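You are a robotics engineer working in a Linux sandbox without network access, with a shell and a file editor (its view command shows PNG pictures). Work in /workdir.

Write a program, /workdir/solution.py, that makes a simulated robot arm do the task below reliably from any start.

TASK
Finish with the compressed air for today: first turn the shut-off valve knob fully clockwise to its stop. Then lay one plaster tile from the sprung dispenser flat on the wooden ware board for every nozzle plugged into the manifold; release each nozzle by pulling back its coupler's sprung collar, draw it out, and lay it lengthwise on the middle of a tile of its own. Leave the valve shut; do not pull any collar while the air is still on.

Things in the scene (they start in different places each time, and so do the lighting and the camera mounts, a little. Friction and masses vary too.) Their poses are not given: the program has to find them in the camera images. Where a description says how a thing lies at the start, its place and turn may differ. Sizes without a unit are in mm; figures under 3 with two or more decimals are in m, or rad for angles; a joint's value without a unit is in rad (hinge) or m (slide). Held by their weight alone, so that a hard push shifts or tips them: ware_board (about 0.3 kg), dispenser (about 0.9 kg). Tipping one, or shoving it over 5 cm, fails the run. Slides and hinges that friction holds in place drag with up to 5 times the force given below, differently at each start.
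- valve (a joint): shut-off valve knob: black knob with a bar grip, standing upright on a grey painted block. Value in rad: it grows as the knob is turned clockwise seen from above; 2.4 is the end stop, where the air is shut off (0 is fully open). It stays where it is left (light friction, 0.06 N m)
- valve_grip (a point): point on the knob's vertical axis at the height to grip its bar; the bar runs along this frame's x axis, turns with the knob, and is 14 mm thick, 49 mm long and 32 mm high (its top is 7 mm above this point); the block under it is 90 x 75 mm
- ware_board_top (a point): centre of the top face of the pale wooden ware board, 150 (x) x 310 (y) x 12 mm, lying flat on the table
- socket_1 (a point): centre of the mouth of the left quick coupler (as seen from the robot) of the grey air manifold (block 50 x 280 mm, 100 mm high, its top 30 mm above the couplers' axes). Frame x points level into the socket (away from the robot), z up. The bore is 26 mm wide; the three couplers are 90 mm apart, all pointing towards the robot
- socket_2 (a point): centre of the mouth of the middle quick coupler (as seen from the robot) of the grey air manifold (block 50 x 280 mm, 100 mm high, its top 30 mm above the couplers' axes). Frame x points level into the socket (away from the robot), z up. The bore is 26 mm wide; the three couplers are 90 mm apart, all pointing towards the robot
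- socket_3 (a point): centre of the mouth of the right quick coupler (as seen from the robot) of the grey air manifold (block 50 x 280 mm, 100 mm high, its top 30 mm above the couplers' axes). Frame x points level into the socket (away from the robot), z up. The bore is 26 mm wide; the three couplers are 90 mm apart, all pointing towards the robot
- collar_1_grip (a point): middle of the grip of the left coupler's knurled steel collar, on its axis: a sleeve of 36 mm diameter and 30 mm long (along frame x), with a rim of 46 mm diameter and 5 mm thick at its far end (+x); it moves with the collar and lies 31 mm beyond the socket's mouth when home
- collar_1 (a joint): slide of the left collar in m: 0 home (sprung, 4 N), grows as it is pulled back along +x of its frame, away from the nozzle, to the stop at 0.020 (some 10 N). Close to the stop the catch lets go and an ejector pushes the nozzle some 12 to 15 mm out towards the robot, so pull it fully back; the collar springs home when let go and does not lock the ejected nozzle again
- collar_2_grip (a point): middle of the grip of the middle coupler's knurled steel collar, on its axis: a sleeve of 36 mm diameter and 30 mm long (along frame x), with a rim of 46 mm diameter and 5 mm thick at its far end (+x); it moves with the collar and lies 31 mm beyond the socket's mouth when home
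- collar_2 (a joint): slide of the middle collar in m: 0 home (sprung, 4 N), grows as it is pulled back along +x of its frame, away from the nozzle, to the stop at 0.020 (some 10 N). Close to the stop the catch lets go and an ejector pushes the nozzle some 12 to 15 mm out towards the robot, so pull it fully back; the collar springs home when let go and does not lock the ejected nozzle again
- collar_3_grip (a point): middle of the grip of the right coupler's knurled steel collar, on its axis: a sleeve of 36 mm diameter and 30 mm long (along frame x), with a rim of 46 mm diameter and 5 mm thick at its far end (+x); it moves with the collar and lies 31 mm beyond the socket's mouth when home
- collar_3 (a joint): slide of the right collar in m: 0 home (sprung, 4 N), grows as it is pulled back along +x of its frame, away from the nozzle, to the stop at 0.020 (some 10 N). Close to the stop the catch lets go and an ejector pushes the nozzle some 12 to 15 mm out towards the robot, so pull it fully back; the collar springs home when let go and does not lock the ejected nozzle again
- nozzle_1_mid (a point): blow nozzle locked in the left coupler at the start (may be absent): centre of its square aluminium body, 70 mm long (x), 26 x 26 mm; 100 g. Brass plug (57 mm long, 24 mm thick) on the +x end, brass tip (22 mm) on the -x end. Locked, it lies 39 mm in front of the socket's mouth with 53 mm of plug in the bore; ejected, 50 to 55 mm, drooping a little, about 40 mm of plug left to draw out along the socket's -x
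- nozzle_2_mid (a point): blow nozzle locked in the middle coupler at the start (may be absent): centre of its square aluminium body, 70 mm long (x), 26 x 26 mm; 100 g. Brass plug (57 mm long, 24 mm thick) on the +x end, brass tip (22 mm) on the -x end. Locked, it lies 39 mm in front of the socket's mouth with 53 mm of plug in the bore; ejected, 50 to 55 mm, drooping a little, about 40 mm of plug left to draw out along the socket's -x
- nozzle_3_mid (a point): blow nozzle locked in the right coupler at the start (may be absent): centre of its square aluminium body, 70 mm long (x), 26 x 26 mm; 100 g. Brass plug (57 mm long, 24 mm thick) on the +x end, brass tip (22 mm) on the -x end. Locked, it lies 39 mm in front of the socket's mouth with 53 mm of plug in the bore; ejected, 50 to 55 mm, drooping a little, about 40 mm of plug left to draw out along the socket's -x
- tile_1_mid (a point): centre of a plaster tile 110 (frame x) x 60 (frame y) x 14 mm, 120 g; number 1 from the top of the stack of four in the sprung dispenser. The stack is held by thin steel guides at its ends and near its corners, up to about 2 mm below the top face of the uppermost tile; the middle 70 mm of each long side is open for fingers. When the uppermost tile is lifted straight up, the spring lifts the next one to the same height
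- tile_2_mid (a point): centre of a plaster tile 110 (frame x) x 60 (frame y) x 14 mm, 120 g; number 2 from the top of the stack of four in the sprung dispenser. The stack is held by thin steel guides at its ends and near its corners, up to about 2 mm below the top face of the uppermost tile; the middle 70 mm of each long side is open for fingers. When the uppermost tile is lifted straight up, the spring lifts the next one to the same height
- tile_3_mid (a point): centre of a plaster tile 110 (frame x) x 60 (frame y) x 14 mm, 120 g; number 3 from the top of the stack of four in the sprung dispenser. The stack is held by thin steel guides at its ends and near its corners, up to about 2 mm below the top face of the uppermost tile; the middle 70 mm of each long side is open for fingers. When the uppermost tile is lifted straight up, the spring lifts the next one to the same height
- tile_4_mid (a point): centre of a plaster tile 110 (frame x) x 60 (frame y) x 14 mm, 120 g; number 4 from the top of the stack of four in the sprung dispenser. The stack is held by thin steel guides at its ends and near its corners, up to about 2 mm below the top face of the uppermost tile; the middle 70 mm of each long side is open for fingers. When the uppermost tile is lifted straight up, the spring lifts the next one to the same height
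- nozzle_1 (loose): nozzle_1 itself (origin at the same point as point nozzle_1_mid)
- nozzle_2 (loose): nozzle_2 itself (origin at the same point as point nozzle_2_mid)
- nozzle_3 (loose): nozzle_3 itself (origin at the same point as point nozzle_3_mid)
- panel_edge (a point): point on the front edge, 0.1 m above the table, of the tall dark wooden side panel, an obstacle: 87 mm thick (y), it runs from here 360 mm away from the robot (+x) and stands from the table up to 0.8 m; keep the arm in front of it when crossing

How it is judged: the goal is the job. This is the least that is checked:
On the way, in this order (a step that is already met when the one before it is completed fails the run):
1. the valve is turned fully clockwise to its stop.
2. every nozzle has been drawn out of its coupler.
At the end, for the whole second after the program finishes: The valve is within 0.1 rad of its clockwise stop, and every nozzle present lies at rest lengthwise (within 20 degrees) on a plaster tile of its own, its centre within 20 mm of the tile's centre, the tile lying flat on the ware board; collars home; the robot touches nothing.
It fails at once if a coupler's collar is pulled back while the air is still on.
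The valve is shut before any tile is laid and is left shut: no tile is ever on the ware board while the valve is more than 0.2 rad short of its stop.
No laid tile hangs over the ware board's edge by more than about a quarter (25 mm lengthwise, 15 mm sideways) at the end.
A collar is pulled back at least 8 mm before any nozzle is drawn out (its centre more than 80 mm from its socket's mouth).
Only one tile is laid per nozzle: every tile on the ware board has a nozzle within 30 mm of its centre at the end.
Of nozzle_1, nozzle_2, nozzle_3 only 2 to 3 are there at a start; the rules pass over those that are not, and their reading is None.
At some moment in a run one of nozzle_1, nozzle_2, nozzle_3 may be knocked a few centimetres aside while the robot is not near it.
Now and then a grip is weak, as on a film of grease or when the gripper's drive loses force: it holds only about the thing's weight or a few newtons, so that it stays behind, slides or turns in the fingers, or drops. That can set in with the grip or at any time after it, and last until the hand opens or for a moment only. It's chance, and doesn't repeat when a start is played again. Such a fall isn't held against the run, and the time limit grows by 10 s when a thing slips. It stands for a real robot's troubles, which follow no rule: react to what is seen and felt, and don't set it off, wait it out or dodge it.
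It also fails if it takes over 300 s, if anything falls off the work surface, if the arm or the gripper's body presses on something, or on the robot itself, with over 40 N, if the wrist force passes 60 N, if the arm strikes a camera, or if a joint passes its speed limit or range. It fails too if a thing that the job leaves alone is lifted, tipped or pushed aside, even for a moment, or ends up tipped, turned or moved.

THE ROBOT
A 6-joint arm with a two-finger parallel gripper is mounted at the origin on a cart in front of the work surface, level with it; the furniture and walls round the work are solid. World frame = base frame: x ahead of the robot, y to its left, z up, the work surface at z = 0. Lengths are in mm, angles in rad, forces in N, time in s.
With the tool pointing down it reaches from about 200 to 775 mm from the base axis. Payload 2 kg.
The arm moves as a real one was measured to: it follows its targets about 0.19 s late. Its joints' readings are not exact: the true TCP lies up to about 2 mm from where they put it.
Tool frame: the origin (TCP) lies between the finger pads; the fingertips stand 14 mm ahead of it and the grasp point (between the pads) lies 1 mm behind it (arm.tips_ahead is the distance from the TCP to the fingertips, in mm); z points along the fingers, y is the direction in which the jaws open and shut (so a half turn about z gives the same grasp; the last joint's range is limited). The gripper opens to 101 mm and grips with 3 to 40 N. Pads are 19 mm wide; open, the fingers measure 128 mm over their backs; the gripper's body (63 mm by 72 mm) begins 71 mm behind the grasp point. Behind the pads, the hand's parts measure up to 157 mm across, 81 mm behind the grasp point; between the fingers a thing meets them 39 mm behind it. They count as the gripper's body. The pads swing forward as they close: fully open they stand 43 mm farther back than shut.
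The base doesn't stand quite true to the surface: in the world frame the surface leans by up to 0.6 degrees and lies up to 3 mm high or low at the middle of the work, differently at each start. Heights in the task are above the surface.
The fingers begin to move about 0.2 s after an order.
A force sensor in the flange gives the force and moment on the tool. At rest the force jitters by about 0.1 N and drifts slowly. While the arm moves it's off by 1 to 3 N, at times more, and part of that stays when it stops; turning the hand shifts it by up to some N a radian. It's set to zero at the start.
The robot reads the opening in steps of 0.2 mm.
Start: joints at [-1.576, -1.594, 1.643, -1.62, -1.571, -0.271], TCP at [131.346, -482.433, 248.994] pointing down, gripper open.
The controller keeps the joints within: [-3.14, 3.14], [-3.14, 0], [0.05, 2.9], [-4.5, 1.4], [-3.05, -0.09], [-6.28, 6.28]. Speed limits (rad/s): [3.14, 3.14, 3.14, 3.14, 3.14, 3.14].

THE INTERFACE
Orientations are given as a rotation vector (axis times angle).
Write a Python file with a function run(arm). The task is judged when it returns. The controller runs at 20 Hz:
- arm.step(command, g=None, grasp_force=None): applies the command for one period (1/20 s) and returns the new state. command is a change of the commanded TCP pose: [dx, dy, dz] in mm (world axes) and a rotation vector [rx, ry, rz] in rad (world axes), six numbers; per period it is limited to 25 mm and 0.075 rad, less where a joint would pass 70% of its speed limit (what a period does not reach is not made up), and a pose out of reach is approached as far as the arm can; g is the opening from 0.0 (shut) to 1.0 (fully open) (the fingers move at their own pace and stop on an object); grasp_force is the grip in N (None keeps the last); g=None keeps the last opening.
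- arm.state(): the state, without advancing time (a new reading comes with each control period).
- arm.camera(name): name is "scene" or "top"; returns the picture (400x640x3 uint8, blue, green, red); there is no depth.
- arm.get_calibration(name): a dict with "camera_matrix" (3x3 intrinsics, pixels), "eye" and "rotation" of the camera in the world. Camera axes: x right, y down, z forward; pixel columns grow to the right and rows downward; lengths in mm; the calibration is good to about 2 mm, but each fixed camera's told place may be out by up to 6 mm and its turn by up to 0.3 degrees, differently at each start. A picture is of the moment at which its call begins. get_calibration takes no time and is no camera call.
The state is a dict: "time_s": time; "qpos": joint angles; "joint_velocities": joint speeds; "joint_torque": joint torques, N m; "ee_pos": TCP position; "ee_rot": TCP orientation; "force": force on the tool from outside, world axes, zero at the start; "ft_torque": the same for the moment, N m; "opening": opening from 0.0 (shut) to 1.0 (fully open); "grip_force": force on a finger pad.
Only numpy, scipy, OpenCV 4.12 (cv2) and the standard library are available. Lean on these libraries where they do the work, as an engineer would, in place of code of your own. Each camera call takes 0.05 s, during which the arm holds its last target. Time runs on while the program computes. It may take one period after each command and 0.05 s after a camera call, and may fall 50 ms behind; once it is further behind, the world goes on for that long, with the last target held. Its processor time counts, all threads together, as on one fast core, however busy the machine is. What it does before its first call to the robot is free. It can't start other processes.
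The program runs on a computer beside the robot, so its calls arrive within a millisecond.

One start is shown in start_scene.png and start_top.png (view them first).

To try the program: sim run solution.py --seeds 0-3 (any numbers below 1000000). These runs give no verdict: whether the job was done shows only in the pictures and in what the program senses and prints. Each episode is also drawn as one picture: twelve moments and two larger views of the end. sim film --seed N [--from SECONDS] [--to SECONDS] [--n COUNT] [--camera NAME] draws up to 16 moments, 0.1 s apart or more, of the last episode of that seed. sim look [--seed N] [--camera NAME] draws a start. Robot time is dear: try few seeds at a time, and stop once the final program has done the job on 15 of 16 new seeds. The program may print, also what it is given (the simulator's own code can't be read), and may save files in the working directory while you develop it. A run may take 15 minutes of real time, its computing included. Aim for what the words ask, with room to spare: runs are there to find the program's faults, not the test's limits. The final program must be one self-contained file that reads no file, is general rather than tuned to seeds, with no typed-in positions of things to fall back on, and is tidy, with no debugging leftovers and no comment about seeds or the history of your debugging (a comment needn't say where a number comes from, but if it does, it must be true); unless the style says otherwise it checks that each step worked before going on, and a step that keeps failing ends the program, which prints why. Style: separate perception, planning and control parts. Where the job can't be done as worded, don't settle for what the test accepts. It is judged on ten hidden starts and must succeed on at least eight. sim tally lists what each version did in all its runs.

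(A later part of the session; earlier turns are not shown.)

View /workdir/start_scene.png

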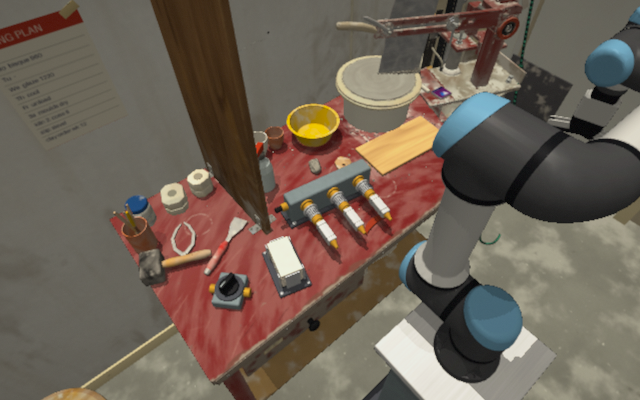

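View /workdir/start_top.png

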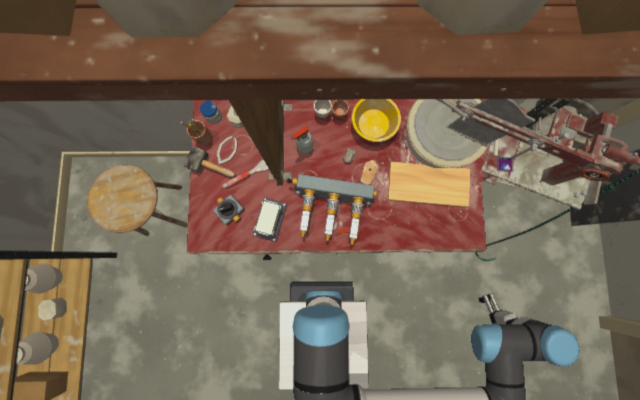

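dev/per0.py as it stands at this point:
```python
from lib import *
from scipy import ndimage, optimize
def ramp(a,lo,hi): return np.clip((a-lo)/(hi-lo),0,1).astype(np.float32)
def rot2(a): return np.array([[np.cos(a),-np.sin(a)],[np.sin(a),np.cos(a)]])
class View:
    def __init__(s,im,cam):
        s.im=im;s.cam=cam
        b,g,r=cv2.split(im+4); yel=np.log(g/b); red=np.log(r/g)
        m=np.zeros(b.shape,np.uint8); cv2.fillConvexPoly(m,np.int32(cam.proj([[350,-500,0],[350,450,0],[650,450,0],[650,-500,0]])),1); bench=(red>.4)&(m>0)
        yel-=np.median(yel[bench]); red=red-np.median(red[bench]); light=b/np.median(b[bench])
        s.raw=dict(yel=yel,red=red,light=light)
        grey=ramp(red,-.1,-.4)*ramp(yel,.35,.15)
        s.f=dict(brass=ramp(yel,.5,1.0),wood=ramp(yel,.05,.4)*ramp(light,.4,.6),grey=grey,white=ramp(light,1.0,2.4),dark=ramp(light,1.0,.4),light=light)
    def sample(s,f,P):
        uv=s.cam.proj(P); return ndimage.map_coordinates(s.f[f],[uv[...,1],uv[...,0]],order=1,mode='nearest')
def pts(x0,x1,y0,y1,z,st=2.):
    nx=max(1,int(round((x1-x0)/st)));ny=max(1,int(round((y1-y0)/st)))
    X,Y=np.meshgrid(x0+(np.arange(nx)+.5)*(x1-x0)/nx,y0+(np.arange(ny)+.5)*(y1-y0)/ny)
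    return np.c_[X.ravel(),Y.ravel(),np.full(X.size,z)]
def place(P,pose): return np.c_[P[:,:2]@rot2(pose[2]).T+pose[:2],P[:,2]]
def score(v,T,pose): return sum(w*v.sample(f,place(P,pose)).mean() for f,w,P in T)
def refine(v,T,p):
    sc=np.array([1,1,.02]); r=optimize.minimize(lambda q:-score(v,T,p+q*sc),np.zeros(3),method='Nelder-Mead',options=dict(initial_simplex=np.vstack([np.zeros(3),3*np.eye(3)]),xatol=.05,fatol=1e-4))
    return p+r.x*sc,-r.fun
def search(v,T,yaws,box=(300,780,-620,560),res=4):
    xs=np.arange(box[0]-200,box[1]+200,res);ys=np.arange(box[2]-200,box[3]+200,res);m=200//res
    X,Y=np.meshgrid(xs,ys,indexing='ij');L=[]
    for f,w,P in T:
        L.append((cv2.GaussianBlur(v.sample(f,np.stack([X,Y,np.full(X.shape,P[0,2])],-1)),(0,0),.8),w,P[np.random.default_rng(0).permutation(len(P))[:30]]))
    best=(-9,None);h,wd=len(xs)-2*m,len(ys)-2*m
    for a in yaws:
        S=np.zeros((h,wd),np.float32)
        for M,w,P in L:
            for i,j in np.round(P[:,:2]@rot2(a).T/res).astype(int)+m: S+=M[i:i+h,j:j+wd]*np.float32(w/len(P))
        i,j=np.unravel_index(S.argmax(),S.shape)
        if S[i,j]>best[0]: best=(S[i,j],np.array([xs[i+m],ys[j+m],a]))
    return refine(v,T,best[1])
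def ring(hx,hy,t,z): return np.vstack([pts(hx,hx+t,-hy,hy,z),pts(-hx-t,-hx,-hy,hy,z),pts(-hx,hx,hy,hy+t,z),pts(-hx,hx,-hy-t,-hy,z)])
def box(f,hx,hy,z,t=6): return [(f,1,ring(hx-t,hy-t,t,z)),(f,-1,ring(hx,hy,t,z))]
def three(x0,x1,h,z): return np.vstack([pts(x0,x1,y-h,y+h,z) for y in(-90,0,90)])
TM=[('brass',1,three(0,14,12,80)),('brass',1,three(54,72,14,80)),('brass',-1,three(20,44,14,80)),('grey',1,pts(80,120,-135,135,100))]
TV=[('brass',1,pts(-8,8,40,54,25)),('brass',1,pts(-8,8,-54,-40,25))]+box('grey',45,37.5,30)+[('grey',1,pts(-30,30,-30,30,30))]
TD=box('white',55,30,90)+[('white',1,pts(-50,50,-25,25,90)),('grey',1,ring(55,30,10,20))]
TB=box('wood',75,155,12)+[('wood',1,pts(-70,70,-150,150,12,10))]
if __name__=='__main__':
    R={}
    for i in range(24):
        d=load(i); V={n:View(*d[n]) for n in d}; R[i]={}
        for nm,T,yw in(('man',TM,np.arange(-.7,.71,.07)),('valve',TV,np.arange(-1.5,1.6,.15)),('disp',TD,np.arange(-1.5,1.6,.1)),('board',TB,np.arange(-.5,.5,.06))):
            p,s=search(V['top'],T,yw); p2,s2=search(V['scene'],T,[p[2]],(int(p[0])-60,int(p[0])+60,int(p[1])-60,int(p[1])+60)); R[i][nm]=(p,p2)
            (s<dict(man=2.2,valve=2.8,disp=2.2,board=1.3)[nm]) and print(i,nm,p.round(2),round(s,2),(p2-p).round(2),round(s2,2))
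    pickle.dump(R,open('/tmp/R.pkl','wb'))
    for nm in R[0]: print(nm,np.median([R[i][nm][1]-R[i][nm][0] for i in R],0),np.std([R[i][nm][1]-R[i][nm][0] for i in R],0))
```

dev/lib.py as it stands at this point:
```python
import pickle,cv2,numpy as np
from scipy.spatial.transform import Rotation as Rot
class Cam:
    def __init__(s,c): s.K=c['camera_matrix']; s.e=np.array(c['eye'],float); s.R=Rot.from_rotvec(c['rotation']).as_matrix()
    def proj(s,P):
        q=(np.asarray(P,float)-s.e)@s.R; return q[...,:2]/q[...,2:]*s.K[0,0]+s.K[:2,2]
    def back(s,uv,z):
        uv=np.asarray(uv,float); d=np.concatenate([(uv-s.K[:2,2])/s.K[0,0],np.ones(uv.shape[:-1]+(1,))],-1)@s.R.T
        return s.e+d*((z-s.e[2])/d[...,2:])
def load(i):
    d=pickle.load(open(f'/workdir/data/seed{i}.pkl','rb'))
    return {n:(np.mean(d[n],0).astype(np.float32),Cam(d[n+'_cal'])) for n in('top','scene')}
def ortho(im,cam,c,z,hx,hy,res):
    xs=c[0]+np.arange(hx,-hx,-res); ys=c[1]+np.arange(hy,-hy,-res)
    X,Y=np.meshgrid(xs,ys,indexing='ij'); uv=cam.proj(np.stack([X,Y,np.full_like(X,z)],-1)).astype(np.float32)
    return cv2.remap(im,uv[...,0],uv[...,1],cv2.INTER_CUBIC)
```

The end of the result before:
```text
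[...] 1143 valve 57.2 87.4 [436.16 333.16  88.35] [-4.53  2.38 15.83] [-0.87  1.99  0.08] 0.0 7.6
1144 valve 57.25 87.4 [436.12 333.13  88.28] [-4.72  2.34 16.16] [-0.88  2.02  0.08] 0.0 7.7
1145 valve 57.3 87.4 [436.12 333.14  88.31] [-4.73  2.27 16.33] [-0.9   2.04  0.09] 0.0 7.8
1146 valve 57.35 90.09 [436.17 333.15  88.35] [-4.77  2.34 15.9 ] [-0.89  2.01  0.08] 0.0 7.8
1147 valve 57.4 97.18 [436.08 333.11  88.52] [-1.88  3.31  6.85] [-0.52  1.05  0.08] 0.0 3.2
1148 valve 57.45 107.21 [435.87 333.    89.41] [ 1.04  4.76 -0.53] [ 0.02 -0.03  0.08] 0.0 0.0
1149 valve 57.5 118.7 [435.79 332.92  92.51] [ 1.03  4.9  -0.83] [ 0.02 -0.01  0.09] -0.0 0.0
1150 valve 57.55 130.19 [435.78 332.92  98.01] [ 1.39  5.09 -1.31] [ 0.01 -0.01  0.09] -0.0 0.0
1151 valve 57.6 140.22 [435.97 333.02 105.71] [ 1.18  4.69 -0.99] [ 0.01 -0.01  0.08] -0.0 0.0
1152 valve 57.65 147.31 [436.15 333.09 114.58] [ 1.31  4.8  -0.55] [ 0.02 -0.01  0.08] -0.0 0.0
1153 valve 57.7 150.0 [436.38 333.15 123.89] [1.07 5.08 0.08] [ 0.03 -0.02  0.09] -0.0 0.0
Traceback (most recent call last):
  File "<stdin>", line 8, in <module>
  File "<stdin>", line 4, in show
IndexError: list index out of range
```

```bash
cd /workdir/dev; python3 - <<'E'
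import pickle,numpy as np
np.set_printoptions(suppress=True,linewidth=200,precision=2)
L=pickle.load(open('exp1.pkl','rb'))
for tag in('tile','nozzle'):
    I=[i for i,l in enumerate(L) if l[0]==tag]
    print([(round(float(L[i][2]['ee_pos'][2]),1),round(float(L[i][2]['force'][2]),2),round(L[i][2]['grip_force'],2)) for i in I[35:95]])
E
```

```text
[(103.9, 0.37, 0.0), (103.6, 0.39, 0.0), (103.3, 0.8, 0.0), (103.0, 0.52, 0.0), (102.7, 0.46, 0.0), (102.4, 0.42, 0.0), (102.1, 0.55, 0.0), (101.8, 0.49, 0.0), (101.5, 0.35, 0.0), (101.2, 0.64, 0.0), (100.9, 0.56, 0.0), (100.6, 0.67, 0.0), (100.3, 0.76, 0.0), (100.0, 0.65, 0.0), (99.7, 0.69, 0.0), (99.4, 0.65, 0.0), (99.1, 0.49, 0.0), (98.8, 0.67, 0.0), (98.5, 0.68, 0.0), (98.2, 0.77, 0.0), (97.9, 0.69, 0.0), (97.5, 0.65, 0.0), (97.3, 0.93, 0.0), (97.0, 0.95, 0.0), (96.7, 0.78, 0.0), (96.4, 0.77, 0.0), (96.1, 0.64, 0.0), (95.8, 0.76, 0.0), (95.5, 0.65, 0.0), (95.2, 0.61, 0.0), (94.9, 0.77, 0.0), (94.6, 0.73, 0.0), (94.3, 0.74, 0.0), (94.0, 0.59, 0.0), (93.7, 0.73, 0.0), (93.4, 0.52, 0.0), (93.1, 0.51, 0.0), (92.8, 0.69, 0.0), (92.5, 0.56, 0.0), (92.2, 0.74, 0.0), (91.9, 0.87, 0.0), (91.6, 0.75, 0.0), (91.3, 0.82, 0.0), (91.0, 0.86, 0.0), (90.7, 0.91, 0.0), (90.4, 0.8, 0.0), (90.1, 0.69, 0.0), (89.8, 0.88, 0.0), (89.5, 0.73, 0.0), (89.2, 0.54, 0.0), (88.9, 0.41, 0.0), (88.6, 1.06, 0.28), (88.3, 0.59, 0.0), (88.0, 0.8, 0.0), (87.7, 0.55, 0.01), (87.4, 4.37, 1.91), (87.3, 8.04, 3.71), (87.1, 10.96, 5.14), (87.1, 12.82, 6.05), (87.0, 13.31, 6.28)]
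[(108.9, 0.5, 0.0), (108.6, 0.49, 0.0), (108.3, 0.44, 0.0), (108.0, 0.51, 0.0), (107.7, 0.75, 0.0), (107.4, 0.62, 0.0), (107.1, 0.62, 0.0), (106.8, 0.58, 0.0), (106.5, 0.71, 0.0), (106.2, 0.79, 0.0), (105.9, 0.73, 0.0), (105.6, 0.8, 0.0), (105.3, 0.97, 0.0), (105.0, 0.75, 0.0), (104.7, 1.03, 0.0), (104.4, 0.81, 0.0), (104.1, 0.95, 0.0), (103.8, 0.62, 0.0), (103.5, 0.56, 0.0), (103.2, 0.71, 0.0), (102.9, 0.92, 0.0), (102.6, 0.92, 0.0), (102.3, 0.61, 0.0), (102.0, 0.68, 0.0), (101.7, 0.65, 0.0), (101.4, 0.89, 0.0), (101.1, 0.64, 0.0), (100.8, 0.7, 0.0), (100.5, 0.89, 0.0), (100.2, 0.69, 0.0), (99.9, 0.6, 0.0), (99.6, 0.54, 0.0), (99.3, 0.76, 0.0), (99.0, 0.74, 0.0), (98.7, 0.8, 0.0), (98.4, 0.5, 0.0), (98.1, 0.47, 0.0), (97.8, 0.4, 0.0), (97.5, 0.51, 0.0), (97.2, 0.32, 0.0), (96.9, 0.41, 0.0), (96.6, 0.31, 0.0), (96.3, 0.39, 0.0), (96.0, 0.2, 0.0), (95.7, 0.38, 0.0), (95.4, 0.4, 0.0), (95.1, 0.46, 0.0), (94.8, 0.42, 0.0), (94.5, 0.9, 0.17), (94.2, 2.69, 1.17), (94.0, 4.98, 2.32), (93.8, 7.1, 3.38), (93.7, 8.5, 4.1), (93.7, 9.48, 4.6), (93.6, 9.61, 4.82), (93.6, 10.3, 5.01), (93.6, 10.33, 5.12), (93.6, 10.53, 5.18), (93.6, 10.45, 5.15), (93.8, 5.57, 2.83)]
```

```bash
cd /workdir/dev; python3 - <<'E'
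from per0 import *
np.set_printoptions(suppress=True,linewidth=200,precision=2)
R=pickle.load(open('/tmp/R.pkl','rb'))
for i in range(24):
    d=load(i); V={n:View(*d[n]) for n in d}; v=V['top']; v.f.update(v.raw)
    g=lambda f,P,nm:np.percentile(v.sample(f,place(P,R[i][nm][0])),[10,50,90])
    ang=[]
    for k,n in enumerate(V):
        p=R[i]['valve'][k]; A=np.arange(0,6.28,.02)
        S=[V[n].sample('light',place(pts(6,22,-1,1,74),[p[0],p[1],p[2]+np.pi-a])).mean()-V[n].sample('light',place(np.vstack([pts(6,22,5,7,74),pts(6,22,-7,-5,74)]),[p[0],p[1],p[2]+np.pi-a])).mean() for a in A]
        S=np.array(S); j=S.argmax(); far=np.abs((A-A[j]+np.pi)%(2*np.pi)-np.pi)>.5
        ang+=[A[j],S[j],S[far].max()]
    print(i,'wood',g('yel',pts(-60,60,-140,140,12,8),'board'),g('light',pts(-60,60,-140,140,12,8),'board')[1:2],'brass',g('yel',three(3,12,8,80),'man'),'tile',g('light',pts(-50,50,-25,25,74),'disp'),g('yel',pts(-50,50,-25,25,74),'disp')[1:2],'alu',g('light',three(-65,-10,8,83),'man')[1:2],'ptr',np.array(ang))
E
```

```text
0 wood [0.32 0.32 0.33] [1.43] brass [0.8  0.84 0.86] tile [2.64 2.66 2.69] [-0.01] alu [2.83] ptr [0.56 0.67 0.11 0.58 1.04 0.14]
1 wood [0.41 0.42 0.43] [1.45] brass [0.82 0.85 0.87] tile [2.44 2.47 2.48] [0.03] alu [2.51] ptr [0.7  0.47 0.1  0.76 1.18 0.18]
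2 wood [0.39 0.39 0.4 ] [1.47] brass [0.84 0.9  0.92] tile [2.57 2.66 2.69] [-0.01] alu [2.68] ptr [0.68 0.68 0.2  0.72 1.33 0.1 ]
3 wood [0.35 0.35 0.36] [1.6] brass [0.77 0.82 0.84] tile [2.58 2.61 2.63] [-0.01] alu [2.85] ptr [0.66 0.56 0.26 0.68 1.2  0.1 ]
4 wood [0.34 0.35 0.36] [1.51] brass [0.91 0.96 0.98] tile [2.53 2.56 2.58] [-0.08] alu [2.65] ptr [0.22 0.72 0.14 0.24 1.38 0.16]
5 wood [0.35 0.36 0.37] [1.54] brass [0.89 0.95 0.98] tile [2.6  2.64 2.66] [-0.08] alu [2.86] ptr [0.52 0.73 0.19 0.54 1.55 0.21]
6 wood [0.33 0.33 0.34] [1.49] brass [0.71 0.76 0.78] tile [2.21 2.24 2.25] [0.06] alu [2.58] ptr [0.42 0.57 0.1  0.38 0.91 0.26]
7 wood [0.38 0.4  0.4 ] [1.5] brass [0.86 0.91 0.92] tile [2.8  2.82 2.85] [-0.03] alu [2.92] ptr [0.78 0.7  0.17 0.8  1.08 0.17]
8 wood [0.34 0.35 0.36] [1.55] brass [0.89 0.98 1.  ] tile [2.73 2.75 2.76] [-0.13] alu [2.88] ptr [0.62 0.67 0.16 0.7  0.75 0.15]
9 wood [0.36 0.37 0.38] [1.47] brass [0.84 0.91 0.93] tile [2.56 2.64 2.66] [-0.02] alu [2.85] ptr [0.76 0.79 0.19 0.8  1.28 0.19]
10 wood [0.37 0.38 0.39] [1.41] brass [0.83 0.88 0.91] tile [2.24 2.27 2.29] [0.05] alu [2.8] ptr [0.82 0.35 0.07 0.86 1.   0.09]
11 wood [0.37 0.37 0.38] [1.61] brass [0.85 0.91 0.94] tile [2.71 2.78 2.81] [0.] alu [2.91] ptr [0.6  0.6  0.08 0.64 1.23 0.15]
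12 wood [0.35 0.35 0.36] [1.52] brass [0.77 0.82 0.83] tile [2.71 2.74 2.77] [-0.03] alu [2.9] ptr [0.84 0.56 0.13 0.92 1.46 0.16]
13 wood [0.38 0.38 0.39] [1.41] brass [0.74 0.78 0.81] tile [2.55 2.58 2.59] [-0.01] alu [2.87] ptr [0.26 0.48 0.14 0.32 0.93 0.17]
14 wood [0.37 0.38 0.38] [1.41] brass [0.86 0.91 0.94] tile [2.5  2.54 2.57] [0.01] alu [2.68] ptr [0.28 0.58 0.1  0.24 1.21 0.09]
15 wood [0.31 0.33 0.34] [1.48] brass [0.75 0.81 0.82] tile [2.43 2.46 2.47] [-0.09] alu [2.49] ptr [0.3  0.56 0.17 0.34 1.26 0.29]
16 wood [0.4  0.41 0.41] [1.41] brass [0.88 0.94 0.96] tile [2.37 2.39 2.43] [-0.01] alu [2.67] ptr [0.32 0.53 0.14 0.32 1.29 0.15]
17 wood [0.36 0.37 0.37] [1.35] brass [0.78 0.82 0.84] tile [2.17 2.2  2.23] [0.03] alu [2.67] ptr [0.64 0.44 0.12 0.64 1.05 0.14]
18 wood [0.38 0.38 0.39] [1.36] brass [0.89 0.94 0.96] tile [2.67 2.71 2.73] [0.01] alu [2.86] ptr [0.68 0.73 0.13 0.72 0.95 0.14]
19 wood [0.36 0.36 0.37] [1.39] brass [0.81 0.86 0.89] tile [2.34 2.39 2.4 ] [0.04] alu [2.95] ptr [0.5  0.5  0.1  0.54 1.05 0.16]
20 wood [0.32 0.34 0.36] [1.38] brass [0.76 0.82 0.84] tile [2.32 2.35 2.38] [0.01] alu [2.53] ptr [0.14 0.64 0.06 0.22 1.42 0.38]
21 wood [0.34 0.35 0.35] [1.46] brass [0.77 0.81 0.84] tile [2.23 2.28 2.31] [0.04] alu [2.66] ptr [0.36 0.61 0.1  0.38 1.2  0.27]
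22 wood [0.31 0.33 0.35] [1.59] brass [0.87 0.94 0.98] tile [2.31 2.38 2.4 ] [-0.02] alu [2.73] ptr [0.28 0.77 0.15 0.36 0.99 0.24]
23 wood [0.36 0.41 0.42] [1.42] brass [0.82 0.92 0.97] tile [2.19 2.52 2.58] [0.07] alu [3.24] ptr [0.74 0.62 0.1  0.74 0.89 0.07]
```

```bash
cd /workdir; cat > solution.py <<'E'
"""Shut the air valve, lay a tile for every nozzle, and lay the nozzles on the tiles.

Perception  fits templates of coloured patches to the camera pictures.
Planning    chooses the tiles' places, the grasps, the routes and the next step.
Control     moves the arm, feels for contact and carries out the steps.

A pose is (x, y, yaw) as the top camera sees it, and a height is measured from the
bench. What the fingers feel ties both to the robot's coordinates (Registration).
Units: mm, rad, N, s.
"""
from collections import Counter, namedtuple

import cv2
import numpy as np
from scipy import ndimage, optimize
from scipy.spatial.transform import Rotation

# ======================================================================================
# Dimensions and plane geometry
# ======================================================================================
TILE_L, TILE_W, TILE_H = 110.0, 60.0, 14.0
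BOARD_L, BOARD_W, BOARD_H = 150.0, 310.0, 12.0
STACK_TOP = 74.0                        # top face of the uppermost tile in the dispenser
KNOB_TOP, BAR_W, VALVE_STOP = 74.0, 14.0, 2.4

# The manifold's frame lies at the middle socket's mouth, x into the socket.
SOCKETS_Y = (90.0, 0.0, -90.0)
SOCKET_Z, BLOCK_X, BLOCK_TOP = 70.0, 74.0, 100.0
COLLAR_X, COLLAR_D, COLLAR_TRAVEL = 31.0, 36.0, 20.0
LOCKED_X, EJECTED_X = -39.0, -52.0      # centre of a nozzle in its socket
DROOP = 3.0                             # how far a nozzle sags in its socket

NOZZLE_W, NOZZLE_TIP, NOZZLE_PLUG = 26.0, -57.0, 92.0
NOZZLE_GRIP = 15.0                      # towards the heavy plug, near the centre of mass

PAD_W, FINGER_T = 19.0, 14.0
REACH = (260.0, 776.0, -640.0, 640.0)   # x and y limits of the area searched
CARRY = 120.0                           # a load travels this high, clear of the manifold


class Mishap(Exception):
    """A step went wrong; it may be tried again after a fresh look."""


class Failure(Exception):
    """The job cannot go on."""


def unit(angle):
    return np.array([np.cos(angle), np.sin(angle)])


def turn(angle):
    return np.array([unit(angle), unit(angle + np.pi / 2)]).T


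def wrap(angle, period=2 * np.pi):
    return (angle + period / 2) % period - period / 2


def to_world(pose, points):
    return np.asarray(points) @ turn(pose[2]).T + pose[:2]


def to_local(pose, points):
    return (np.asarray(points) - pose[:2]) @ turn(pose[2])


def shifted(pose, x, y=0.0):
    return np.r_[to_world(pose, (x, y)), pose[2]]


def apart(a, b):
    return np.linalg.norm(a[:2] - b[:2])


def rect(x0, x1, y0, y1, step=2.0):
    """Points spread evenly over a rectangle."""
    def middles(a, b):
        n = max(1, round((b - a) / step))
        return a + (np.arange(n) + 0.5) * (b - a) / n
    return np.stack(np.meshgrid(middles(x0, x1), middles(y0, y1)), -1).reshape(-1, 2)


def mirrored(points, axis):
    return np.vstack([points, points * ((-1, 1) if axis == 0 else (1, -1))])


def frame(hx, hy, width):
    """Points in a band round the outside of a centred rectangle."""
    return np.vstack([mirrored(rect(hx, hx + width, -hy, hy), 0),
                      mirrored(rect(-hx, hx, hy, hy + width), 1)])


# ======================================================================================
# Perception
# ======================================================================================
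Patch = namedtuple("Patch", "colour weight height points")
Thing = namedtuple("Thing", "pose top")                 # pose fitted as if its top were at `top`
Scene = namedtuple("Scene", "board stack tiles nozzles valve_value")


def outline(colour, hx, hy, height, weight=1.0, band=6.0):
    """A rectangle's edge: the colour inside it and not outside."""
    return [Patch(colour, weight, height, frame(hx - band, hy - band, band)),
            Patch(colour, -weight, height, frame(hx, hy, band))]


def on_couplers(points):
    return np.vstack([points + (0, y) for y in SOCKETS_Y])


def nozzle_template(top):
    return [Patch("pale", 0.3, top, rect(-33, 33, -9, 9)),
            Patch("white", 0.3, top, mirrored(rect(27, 35, -9, 9), 0)),
            Patch("brass", 0.2, top - 8, rect(36, 46, -10, 10)),
            Patch("brass", 0.2, top - 8, rect(-46, -36, -6, 6)),
            Patch("brass", 0.2, top - 8, rect(46, 90, -11, 11)),
            Patch("brass", -0.3, top - 8, mirrored(rect(46, 90, 17, 23), 1)),
            Patch("brass", -0.3, top - 8, mirrored(rect(-52, -36, 11, 17), 1))]


def tile_template(top):
    return (outline("pale", TILE_L / 2, TILE_W / 2, top, 0.7)
            + [Patch("pale", 0.3, top, rect(-50, 50, -25, 25, 5))])


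MANIFOLD = [Patch("brass", 0.4, 80, on_couplers(rect(0, 16, -15, 15))),
            Patch("brass", 0.4, 80, on_couplers(rect(54, 72, -15, 15))),
            Patch("brass", -0.4, 80, on_couplers(rect(17, 50, -15, 15))),
            Patch("grey", 0.2, BLOCK_TOP, rect(BLOCK_X + 4, BLOCK_X + 46, -135, 135, 6))]
VALVE = (outline("grey", 45, 37.5, 30, 0.3)
         + [Patch("brass", 0.25, 22, rect(-8, 8, 40, 54)),
            Patch("brass", 0.25, 22, rect(-8, 8, -54, -40)),
            Patch("grey", 0.2, 30, rect(-30, 30, -30, 30, 5))])
STACK = (outline("white", TILE_L / 2, TILE_W / 2, STACK_TOP, 0.5, band=5.0)
         + [Patch("white", 0.5, STACK_TOP, rect(-50, 50, -25, 25, 5))])
BOARD = (outline("wood", BOARD_L / 2, BOARD_W / 2, BOARD_H, 0.7)
         + [Patch("wood", 0.3, BOARD_H, rect(-70, 70, -150, 150, 10))])
POINTER = [Patch("light", 1, KNOB_TOP, rect(-22, -6, -1, 1)),
           Patch("light", -1, KNOB_TOP, mirrored(rect(-22, -6, 5, 7), 1))]


class Camera:
    def __init__(self, calibration):
        self.matrix = np.asarray(calibration["camera_matrix"], float)
        self.eye = np.asarray(calibration["eye"], float)
        self.axes = Rotation.from_rotvec(calibration["rotation"]).as_matrix()

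    def project(self, xy, height):
        rays = (xy - self.eye[:2]) @ self.axes[:2] + (height - self.eye[2]) * self.axes[2]
        return rays[..., :2] / rays[..., 2:] @ self.matrix[:2, :2].T + self.matrix[:2, 2]

    def at_height(self, thing, top):
        """The thing moved along its line of sight until its top is at the given height."""
        scale = (self.eye[2] - top) / (self.eye[2] - thing.top)
        xy = self.eye[:2] + (thing.pose[:2] - self.eye[:2]) * scale
        return Thing(np.r_[xy, thing.pose[2]], top)


class View:
    """One picture as maps of how much each pixel looks like each material.

    Colours are taken as ratios to the red bench, which cancels the lighting.
    """
    CELL = 4

    def __init__(self, arm, name):
        self.camera = Camera(arm.get_calibration(name))
        picture = np.mean([arm.camera(name) for _ in range(2)], axis=0, dtype=np.float32)
        blue, green, red = cv2.split(picture + 4)
        self.maps = {"yellow": np.log(green / blue), "red": np.log(red / green),
                     "light": blue, "green": green}
        area = {key: self.sample(key, rect(*REACH, 12), 0) for key in self.maps}
        on_bench = area["red"] > 0.4
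        if on_bench.mean() < 0.05:
            raise Failure(f"the bench is not to be seen in the {name} camera")
        bench = {key: np.median(values[on_bench]) for key, values in area.items()}
        yellow = self.maps["yellow"] - bench["yellow"]
        light, green = blue / bench["light"], green / bench["green"]

        def ramp(values, zero, one):
            return np.clip((values - zero) / (one - zero), 0, 1)

        grey = ramp(self.maps["red"] - bench["red"], -0.1, -0.35) * ramp(yellow, 0.28, 0.1)
        brown = ramp(yellow, 0.05, 0.3) * ramp(yellow, 0.75, 0.55)
        self.maps = {"light": light, "grey": grey, "brass": ramp(yellow, 0.45, 0.75),
                     "white": ramp(light, 1.0, 2.2), "pale": grey * ramp(light, 0.9, 1.5),
                     "wood": brown * ramp(green, 0.9, 1.3), "dark wood": brown * ramp(green, 1.3, 0.9)}

    def sample(self, colour, xy, height):
        pixels = self.camera.project(xy, height)
        return ndimage.map_coordinates(self.maps[colour], [pixels[..., 1], pixels[..., 0]],
                                       order=1, mode="nearest")

    def score(self, template, pose):
        """How well the template matches at the pose: about 1 for a perfect match."""
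        return sum(p.weight * self.sample(p.colour, to_world(pose, p.points), p.height).mean()
                   for p in template)

    def refine(self, template, pose):
        scale = np.array([1, 1, 0.02])
        best = optimize.minimize(
            lambda d: -self.score(template, pose + d * scale), np.zeros(3), method="Nelder-Mead",
            options={"initial_simplex": np.vstack([np.zeros(3), 3 * np.eye(3)]),
                     "xatol": 0.1, "fatol": 1e-3})
        return -best.fun, pose + best.x * scale

    def grid(self, area, margin=0):
        return np.stack(np.meshgrid(np.arange(area[0] - margin, area[1] + margin, self.CELL),
                                    np.arange(area[2] - margin, area[3] + margin, self.CELL),
                                    indexing="ij"), -1)

    def search(self, template, yaws, least, count=1, area=REACH):
        """Poses of the best `count` separate matches that score at least `least`."""
        pad = int(max(np.hypot(*p.points.T).max() for p in template) / self.CELL) + 2
        grid = self.grid(area, pad * self.CELL)
        rows, cols = np.subtract(grid.shape[:2], 2 * pad)
        layers = []
        for p in template:
            probes = np.random.default_rng(0).permutation(p.points)[:32]
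            layer = cv2.GaussianBlur(self.sample(p.colour, grid, p.height), (0, 0), 0.7)
            layers.append((layer * np.float32(p.weight / len(probes)), probes))
        scores = np.zeros((len(yaws), rows, cols), np.float32)
        for total, yaw in zip(scores, yaws):
            for layer, probes in layers:
                for i, j in np.round(probes @ turn(yaw).T / self.CELL).astype(int) + pad:
                    total += layer[i:i + rows, j:j + cols]
        best = scores.max(axis=0)
        peaks = np.argwhere((best == ndimage.maximum_filter(best, 9)) & (best > 0.7 * least))
        peaks = sorted(peaks, key=lambda ij: -best[tuple(ij)])[:count + 2]
        matches = [self.refine(template, np.r_[grid[i + pad, j + pad], yaws[scores[:, i, j].argmax()]])
                   for i, j in peaks]
        found = []
        for score, pose in sorted(matches, key=lambda match: -match[0]):
            if score >= least and all(apart(pose, other) > 22 for other in found):
                found.append(pose)
        return found[:count]


HALF_TURN = np.arange(-np.pi / 2, np.pi / 2, 0.08)
FULL_TURN = np.arange(-np.pi, np.pi, 0.08)


def around(pose, radius):
    x, y = np.round(pose[:2])
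    return x - radius, x + radius, y - radius, y + radius


class Eyes:
    """Finds the fixtures once, and the loose things at every look."""

    def __init__(self, arm):
        self.arm = arm
        self.first = view = View(arm, "top")
        self.camera = view.camera
        self.manifold = self._find(view, "manifold", MANIFOLD, HALF_TURN, 0.55)
        self.valve = self._find(view, "valve", VALVE, HALF_TURN, 0.55)
        self.dispenser = self._find(view, "dispenser", STACK, HALF_TURN, 0.55)
        self.board = self._find(view, "ware board", BOARD, HALF_TURN, 0.55)
        self.panel = self._panel(view)
        self.valve_from_side = View(arm, "scene").search(VALVE, self.valve[2:], 0.55,
                                                         area=around(self.valve, 32))

    @staticmethod
    def _find(view, name, template, yaws, least):
        found = view.search(template, yaws, least)
        if not found:
            raise Failure(f"the {name} is not to be seen")
        return found[0]

    @staticmethod
    def _panel(view):
        """The foot of the panel's front edge: the near end of the largest dark wooden patch."""
        grid = view.grid(REACH)
        labels, count = ndimage.label(ndimage.binary_opening(view.sample("dark wood", grid, 0) > 0.4))
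        if count == 0:
            raise Failure("the side panel is not to be seen")
        points = grid[labels == np.bincount(labels[labels > 0]).argmax()]
        front = points[:, 0].min()
        return np.array([front, points[points[:, 0] < front + 12, 1].mean(), 0.0])

    def _valve_value(self, view):
        values = np.arange(-0.4, VALVE_STOP + 0.4, 0.02)
        scores = [view.score(POINTER, self.valve - (0, 0, value)) for value in values]
        return values[np.argmax(scores)] if max(scores) > 0.15 else None

    def _tiles(self, view):
        """Tiles outside the dispenser: pale rectangles that were not there at first."""
        top = BOARD_H + TILE_H
        face = rect(-50, 50, -25, 25, 5)
        return [Thing(pose, top) for pose in view.search(tile_template(top), HALF_TURN, 0.5, 6)
                if self.first.sample("pale", to_world(pose, face), top).mean() < 0.55
                and apart(pose, self.dispenser) > 45]

    def look(self):
        view = View(self.arm, "top")
        score, board = view.refine(BOARD, self.board)
        if score > 0.5:
            self.board = board
        stack = view.search(STACK, HALF_TURN, 0.55, area=around(self.dispenser, 40))
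        top = BOARD_H + TILE_H + NOZZLE_W
        nozzles = view.search(nozzle_template(top), FULL_TURN, 0.75, len(SOCKETS_Y))
        return Scene(self.board, Thing(stack[0], STACK_TOP) if stack else None, self._tiles(view),
                     [Thing(pose, top) for pose in nozzles], self._valve_value(view))
E
cat > dev/off.py <<'E'
import sys,pickle,time,itertools; sys.path.insert(0,'/workdir')
import numpy as np, cv2, solution as S
np.set_printoptions(suppress=True,linewidth=220,precision=2)
class Fake:
    def __init__(s,d): s.d=d; s.k=0
    def get_calibration(s,n): return s.d[n+'_cal']
    def camera(s,n): s.k+=1; return s.d[n][s.k%len(s.d[n])]
def fake(i): return Fake(pickle.load(open(f'/workdir/data/seed{i}.pkl','rb')))
if __name__=='__main__':
  for i in range(24):
    a=fake(i); t=time.process_time(); e=S.Eyes(a); t1=time.process_time(); sc=e.look(); t2=time.process_time(); v=e.first
    print(i,'t %.1f %.1f'%(t1-t,t2-t1),np.array([v.score(T,p) for T,p in((S.MANIFOLD,e.manifold),(S.VALVE,e.valve),(S.STACK,e.dispenser),(S.BOARD,e.board))]),'panel',e.panel[:2],e.valve_from_side[0]-e.valve,'val %.2f'%sc.valve_value,len(sc.tiles))
    N=v.search(S.nozzle_template(52),S.FULL_TURN,.3,5)
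    print('     ',[(round(float(v.score(S.nozzle_template(52),p)),2)) for p in N],[np.r_[S.to_local(e.manifold,e.camera.at_height(n,80).pose[:2]),n.pose[2]-e.manifold[2]] for n in sc.nozzles])
E
python3 dev/off.py
```

```text
0 t 0.8 0.8 [0.84 0.82 0.67 0.81] panel [600. 160.] [-8.36 -3.43 -0.01] val 0.52 0
      [0.89, 0.89, 0.88, 0.72, 0.67] [array([-40.15, -90.2 ,   0.  ]), array([-40.04,  -0.27,  -0.  ]), array([-39.68,  89.35,   0.01])]
1 t 0.6 0.8 [0.82 0.8  0.7  0.82] panel [604. 180.] [ 4.47 -4.98  0.01] val 0.66 0
      [0.89, 0.88, 0.65, 0.64, 0.64] [array([-40.38,  89.39,   0.01]), array([-39.59,   0.13,   0.  ])]
2 t 0.7 0.8 [0.85 0.83 0.71 0.8 ] panel [616.   174.18] [-8.82  2.27  0.01] val 0.62 0
      [0.92, 0.89, 0.72, 0.7, 0.69] [array([-40.34, -89.57,   0.01]), array([-40.39,  89.98,   0.01])]
3 t 0.7 0.8 [0.8  0.82 0.68 0.78] panel [592.   158.67] [ 0.83  5.68 -0.02] val 0.62 0
      [0.89, 0.88, 0.7, 0.67, 0.67] [array([-40.13, -89.97,  -0.  ]), array([-39.97,  -0.71,   0.  ])]
4 t 0.7 0.7 [0.86 0.83 0.71 0.81] panel [600. 172.] [ 1.53 -0.38  0.02] val 0.14 0
      [0.91, 0.9, 0.72, 0.72, 0.7] [array([-40.38, -90.02,   0.  ]), array([-40.01,   0.34,  -0.01])]
5 t 0.7 0.7 [0.87 0.89 0.72 0.81] panel [612. 172.] [ 2.29 -0.08 -0.02] val 0.50 0
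      [0.92, 0.92, 0.92, 0.69, 0.67] [array([-39.97, -89.6 ,  -0.  ]), array([-39.99,   0.04,   0.01]), array([-39.75,  89.78,  -0.01])]
6 t 0.7 0.8 [0.71 0.73 0.72 0.78] panel [684.   202.18] [ 5.94  2.15 -0.01] val 0.38 0
      [0.83, 0.82, 0.82, 0.66, 0.64] [array([-39.97,  90.47,   0.01]), array([-39.89, -89.83,   0.01]), array([-40.15,   0.07,   0.01])]
7 t 0.7 0.7 [0.88 0.85 0.7  0.79] panel [596.   159.33] [-4.51 -0.85 -0.04] val 0.76 0
      [0.89, 0.89, 0.73, 0.7, 0.69] [array([-39.83, -90.16,  -0.  ]), array([-40.  ,  88.67,   0.  ])]
8 t 0.7 0.7 [0.84 0.89 0.71 0.8 ] panel [616.   170.91] [ 6.15  0.25 -0.  ] val 0.62 0
      [0.9, 0.88, 0.71, 0.67, 0.67] [array([-40.16, -89.85,   0.  ]), array([-40.73,  -0.85,  -0.  ])]
9 t 0.7 0.7 [0.85 0.85 0.72 0.79] panel [616. 173.] [-10.31   1.33  -0.01] val 0.72 0
      [0.9, 0.89, 0.88, 0.73, 0.71] [array([-40.89,  89.4 ,   0.01]), array([-40.43, -90.26,  -0.01]), array([-39.84,  -0.61,   0.  ])]
10 t 0.7 0.9 [0.83 0.8  0.7  0.82] panel [612. 176.] [ 1.71 -0.43 -0.  ] val 0.76 0
      [0.89, 0.89, 0.66, 0.64, 0.63] [array([-39.89,  89.38,   0.01]), array([-39.65,  -0.46,  -0.  ])]
11 t 0.7 0.7 [0.83 0.85 0.69 0.8 ] panel [584. 156.] [1.01 1.98 0.01] val 0.56 0
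      [0.89, 0.89, 0.88, 0.72, 0.66] [array([-40.29, -89.4 ,  -0.01]), array([-39.19,  89.54,   0.01]), array([-39.26,  -0.11,  -0.  ])]
12 t 0.7 0.8 [0.83 0.81 0.68 0.82] panel [608.   169.33] [-2.92 -5.98 -0.01] val 0.80 0
      [0.88, 0.88, 0.87, 0.74, 0.71] [array([-40.81,  -0.09,   0.01]), array([-40.92,  89.27,  -0.  ]), array([-40.76, -90.2 ,   0.  ])]
13 t 0.8 0.7 [0.74 0.8  0.68 0.79] panel [620. 178.] [-6.42 -3.03  0.  ] val 0.22 0
      [0.85, 0.85, 0.68, 0.65, 0.64] [array([-39.86, -90.43,  -0.  ]), array([-39.95,  -0.84,   0.  ])]
14 t 0.6 0.8 [0.87 0.83 0.72 0.81] panel [588.   166.91] [ 2.39 -0.27 -0.03] val 0.22 0
      [0.92, 0.9, 0.7, 0.67, 0.67] [array([-40.6 ,   0.14,   0.01]), array([-39.2 , -90.68,  -0.  ])]
15 t 0.7 0.8 [0.79 0.84 0.72 0.81] panel [680. 196.] [-4.08 -3.8  -0.01] val 0.28 0
      [0.88, 0.87, 0.64, 0.63, 0.62] [array([-40.4 , -89.64,  -0.01]), array([-39.55,  89.97,   0.01])]
16 t 0.7 0.7 [0.88 0.86 0.71 0.78] panel [608.   166.91] [ 2.76  9.15 -0.  ] val 0.28 0
      [0.91, 0.9, 0.71, 0.7, 0.7] [array([-40.43,  90.04,   0.01]), array([-40.31, -89.85,  -0.  ])]
17 t 0.7 0.8 [0.79 0.83 0.72 0.82] panel [676.  190.8] [9.38 0.03 0.01] val 0.60 0
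      [0.89, 0.86, 0.7, 0.67, 0.67] [array([-40.3 , -89.66,  -0.01]), array([-39.89,  90.24,   0.01])]
18 t 0.6 0.7 [0.85 0.86 0.71 0.82] panel [596.   163.33] [-3.91 -5.45 -0.02] val 0.68 0
      [0.91, 0.9, 0.68, 0.67, 0.66] [array([-39.85,  89.27,  -0.  ]), array([-39.72, -88.67,   0.02])]
19 t 0.8 0.6 [0.8  0.82 0.72 0.84] panel [616.   181.71] [-8.51 -4.72 -0.01] val 0.46 0
      [0.89, 0.88, 0.87, 0.67, 0.67] [array([-40.3 , -89.67,   0.01]), array([-40.1,  -0.3,  -0. ]), array([-40.44,  89.6 ,   0.01])]
20 t 0.5 0.7 [0.75 0.77 0.63 0.73] panel [588. 154.] [ 1.76  0.16 -0.  ] val 0.14 0
      [0.87, 0.87, 0.66, 0.66, 0.6] [array([-39.67, -91.29,  -0.01]), array([-39.8 ,  90.55,  -0.01])]
21 t 0.8 0.8 [0.77 0.82 0.72 0.8 ] panel [644. 184.] [-1.68 -8.96 -0.02] val 0.32 0
      [0.87, 0.86, 0.85, 0.65, 0.63] [array([-39.95, -90.67,   0.  ]), array([-40.01,   0.19,   0.  ]), array([-39.96,  90.71,   0.01])]
22 t 0.5 0.6 [0.86 0.87 0.71 0.81] panel [608.   169.09] [-10.66   3.34   0.01] val 0.26 0
      [0.92, 0.92, 0.91, 0.73, 0.71] [array([-40.19, -90.3 ,   0.01]), array([-40.08,  89.84,   0.02]), array([-40.06,  -0.04,  -0.01])]
23 t 0.6 0.7 [0.83 0.83 0.71 0.73] panel [612. 168.] [-4.98  3.99  0.  ] val 0.70 0
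      [0.9, 0.88, 0.88, 0.71, 0.68] [array([-41.21, -89.94,  -0.01]), array([-41.21,  -0.28,   0.01]), array([-40.94,  89.91,   0.01])]
```

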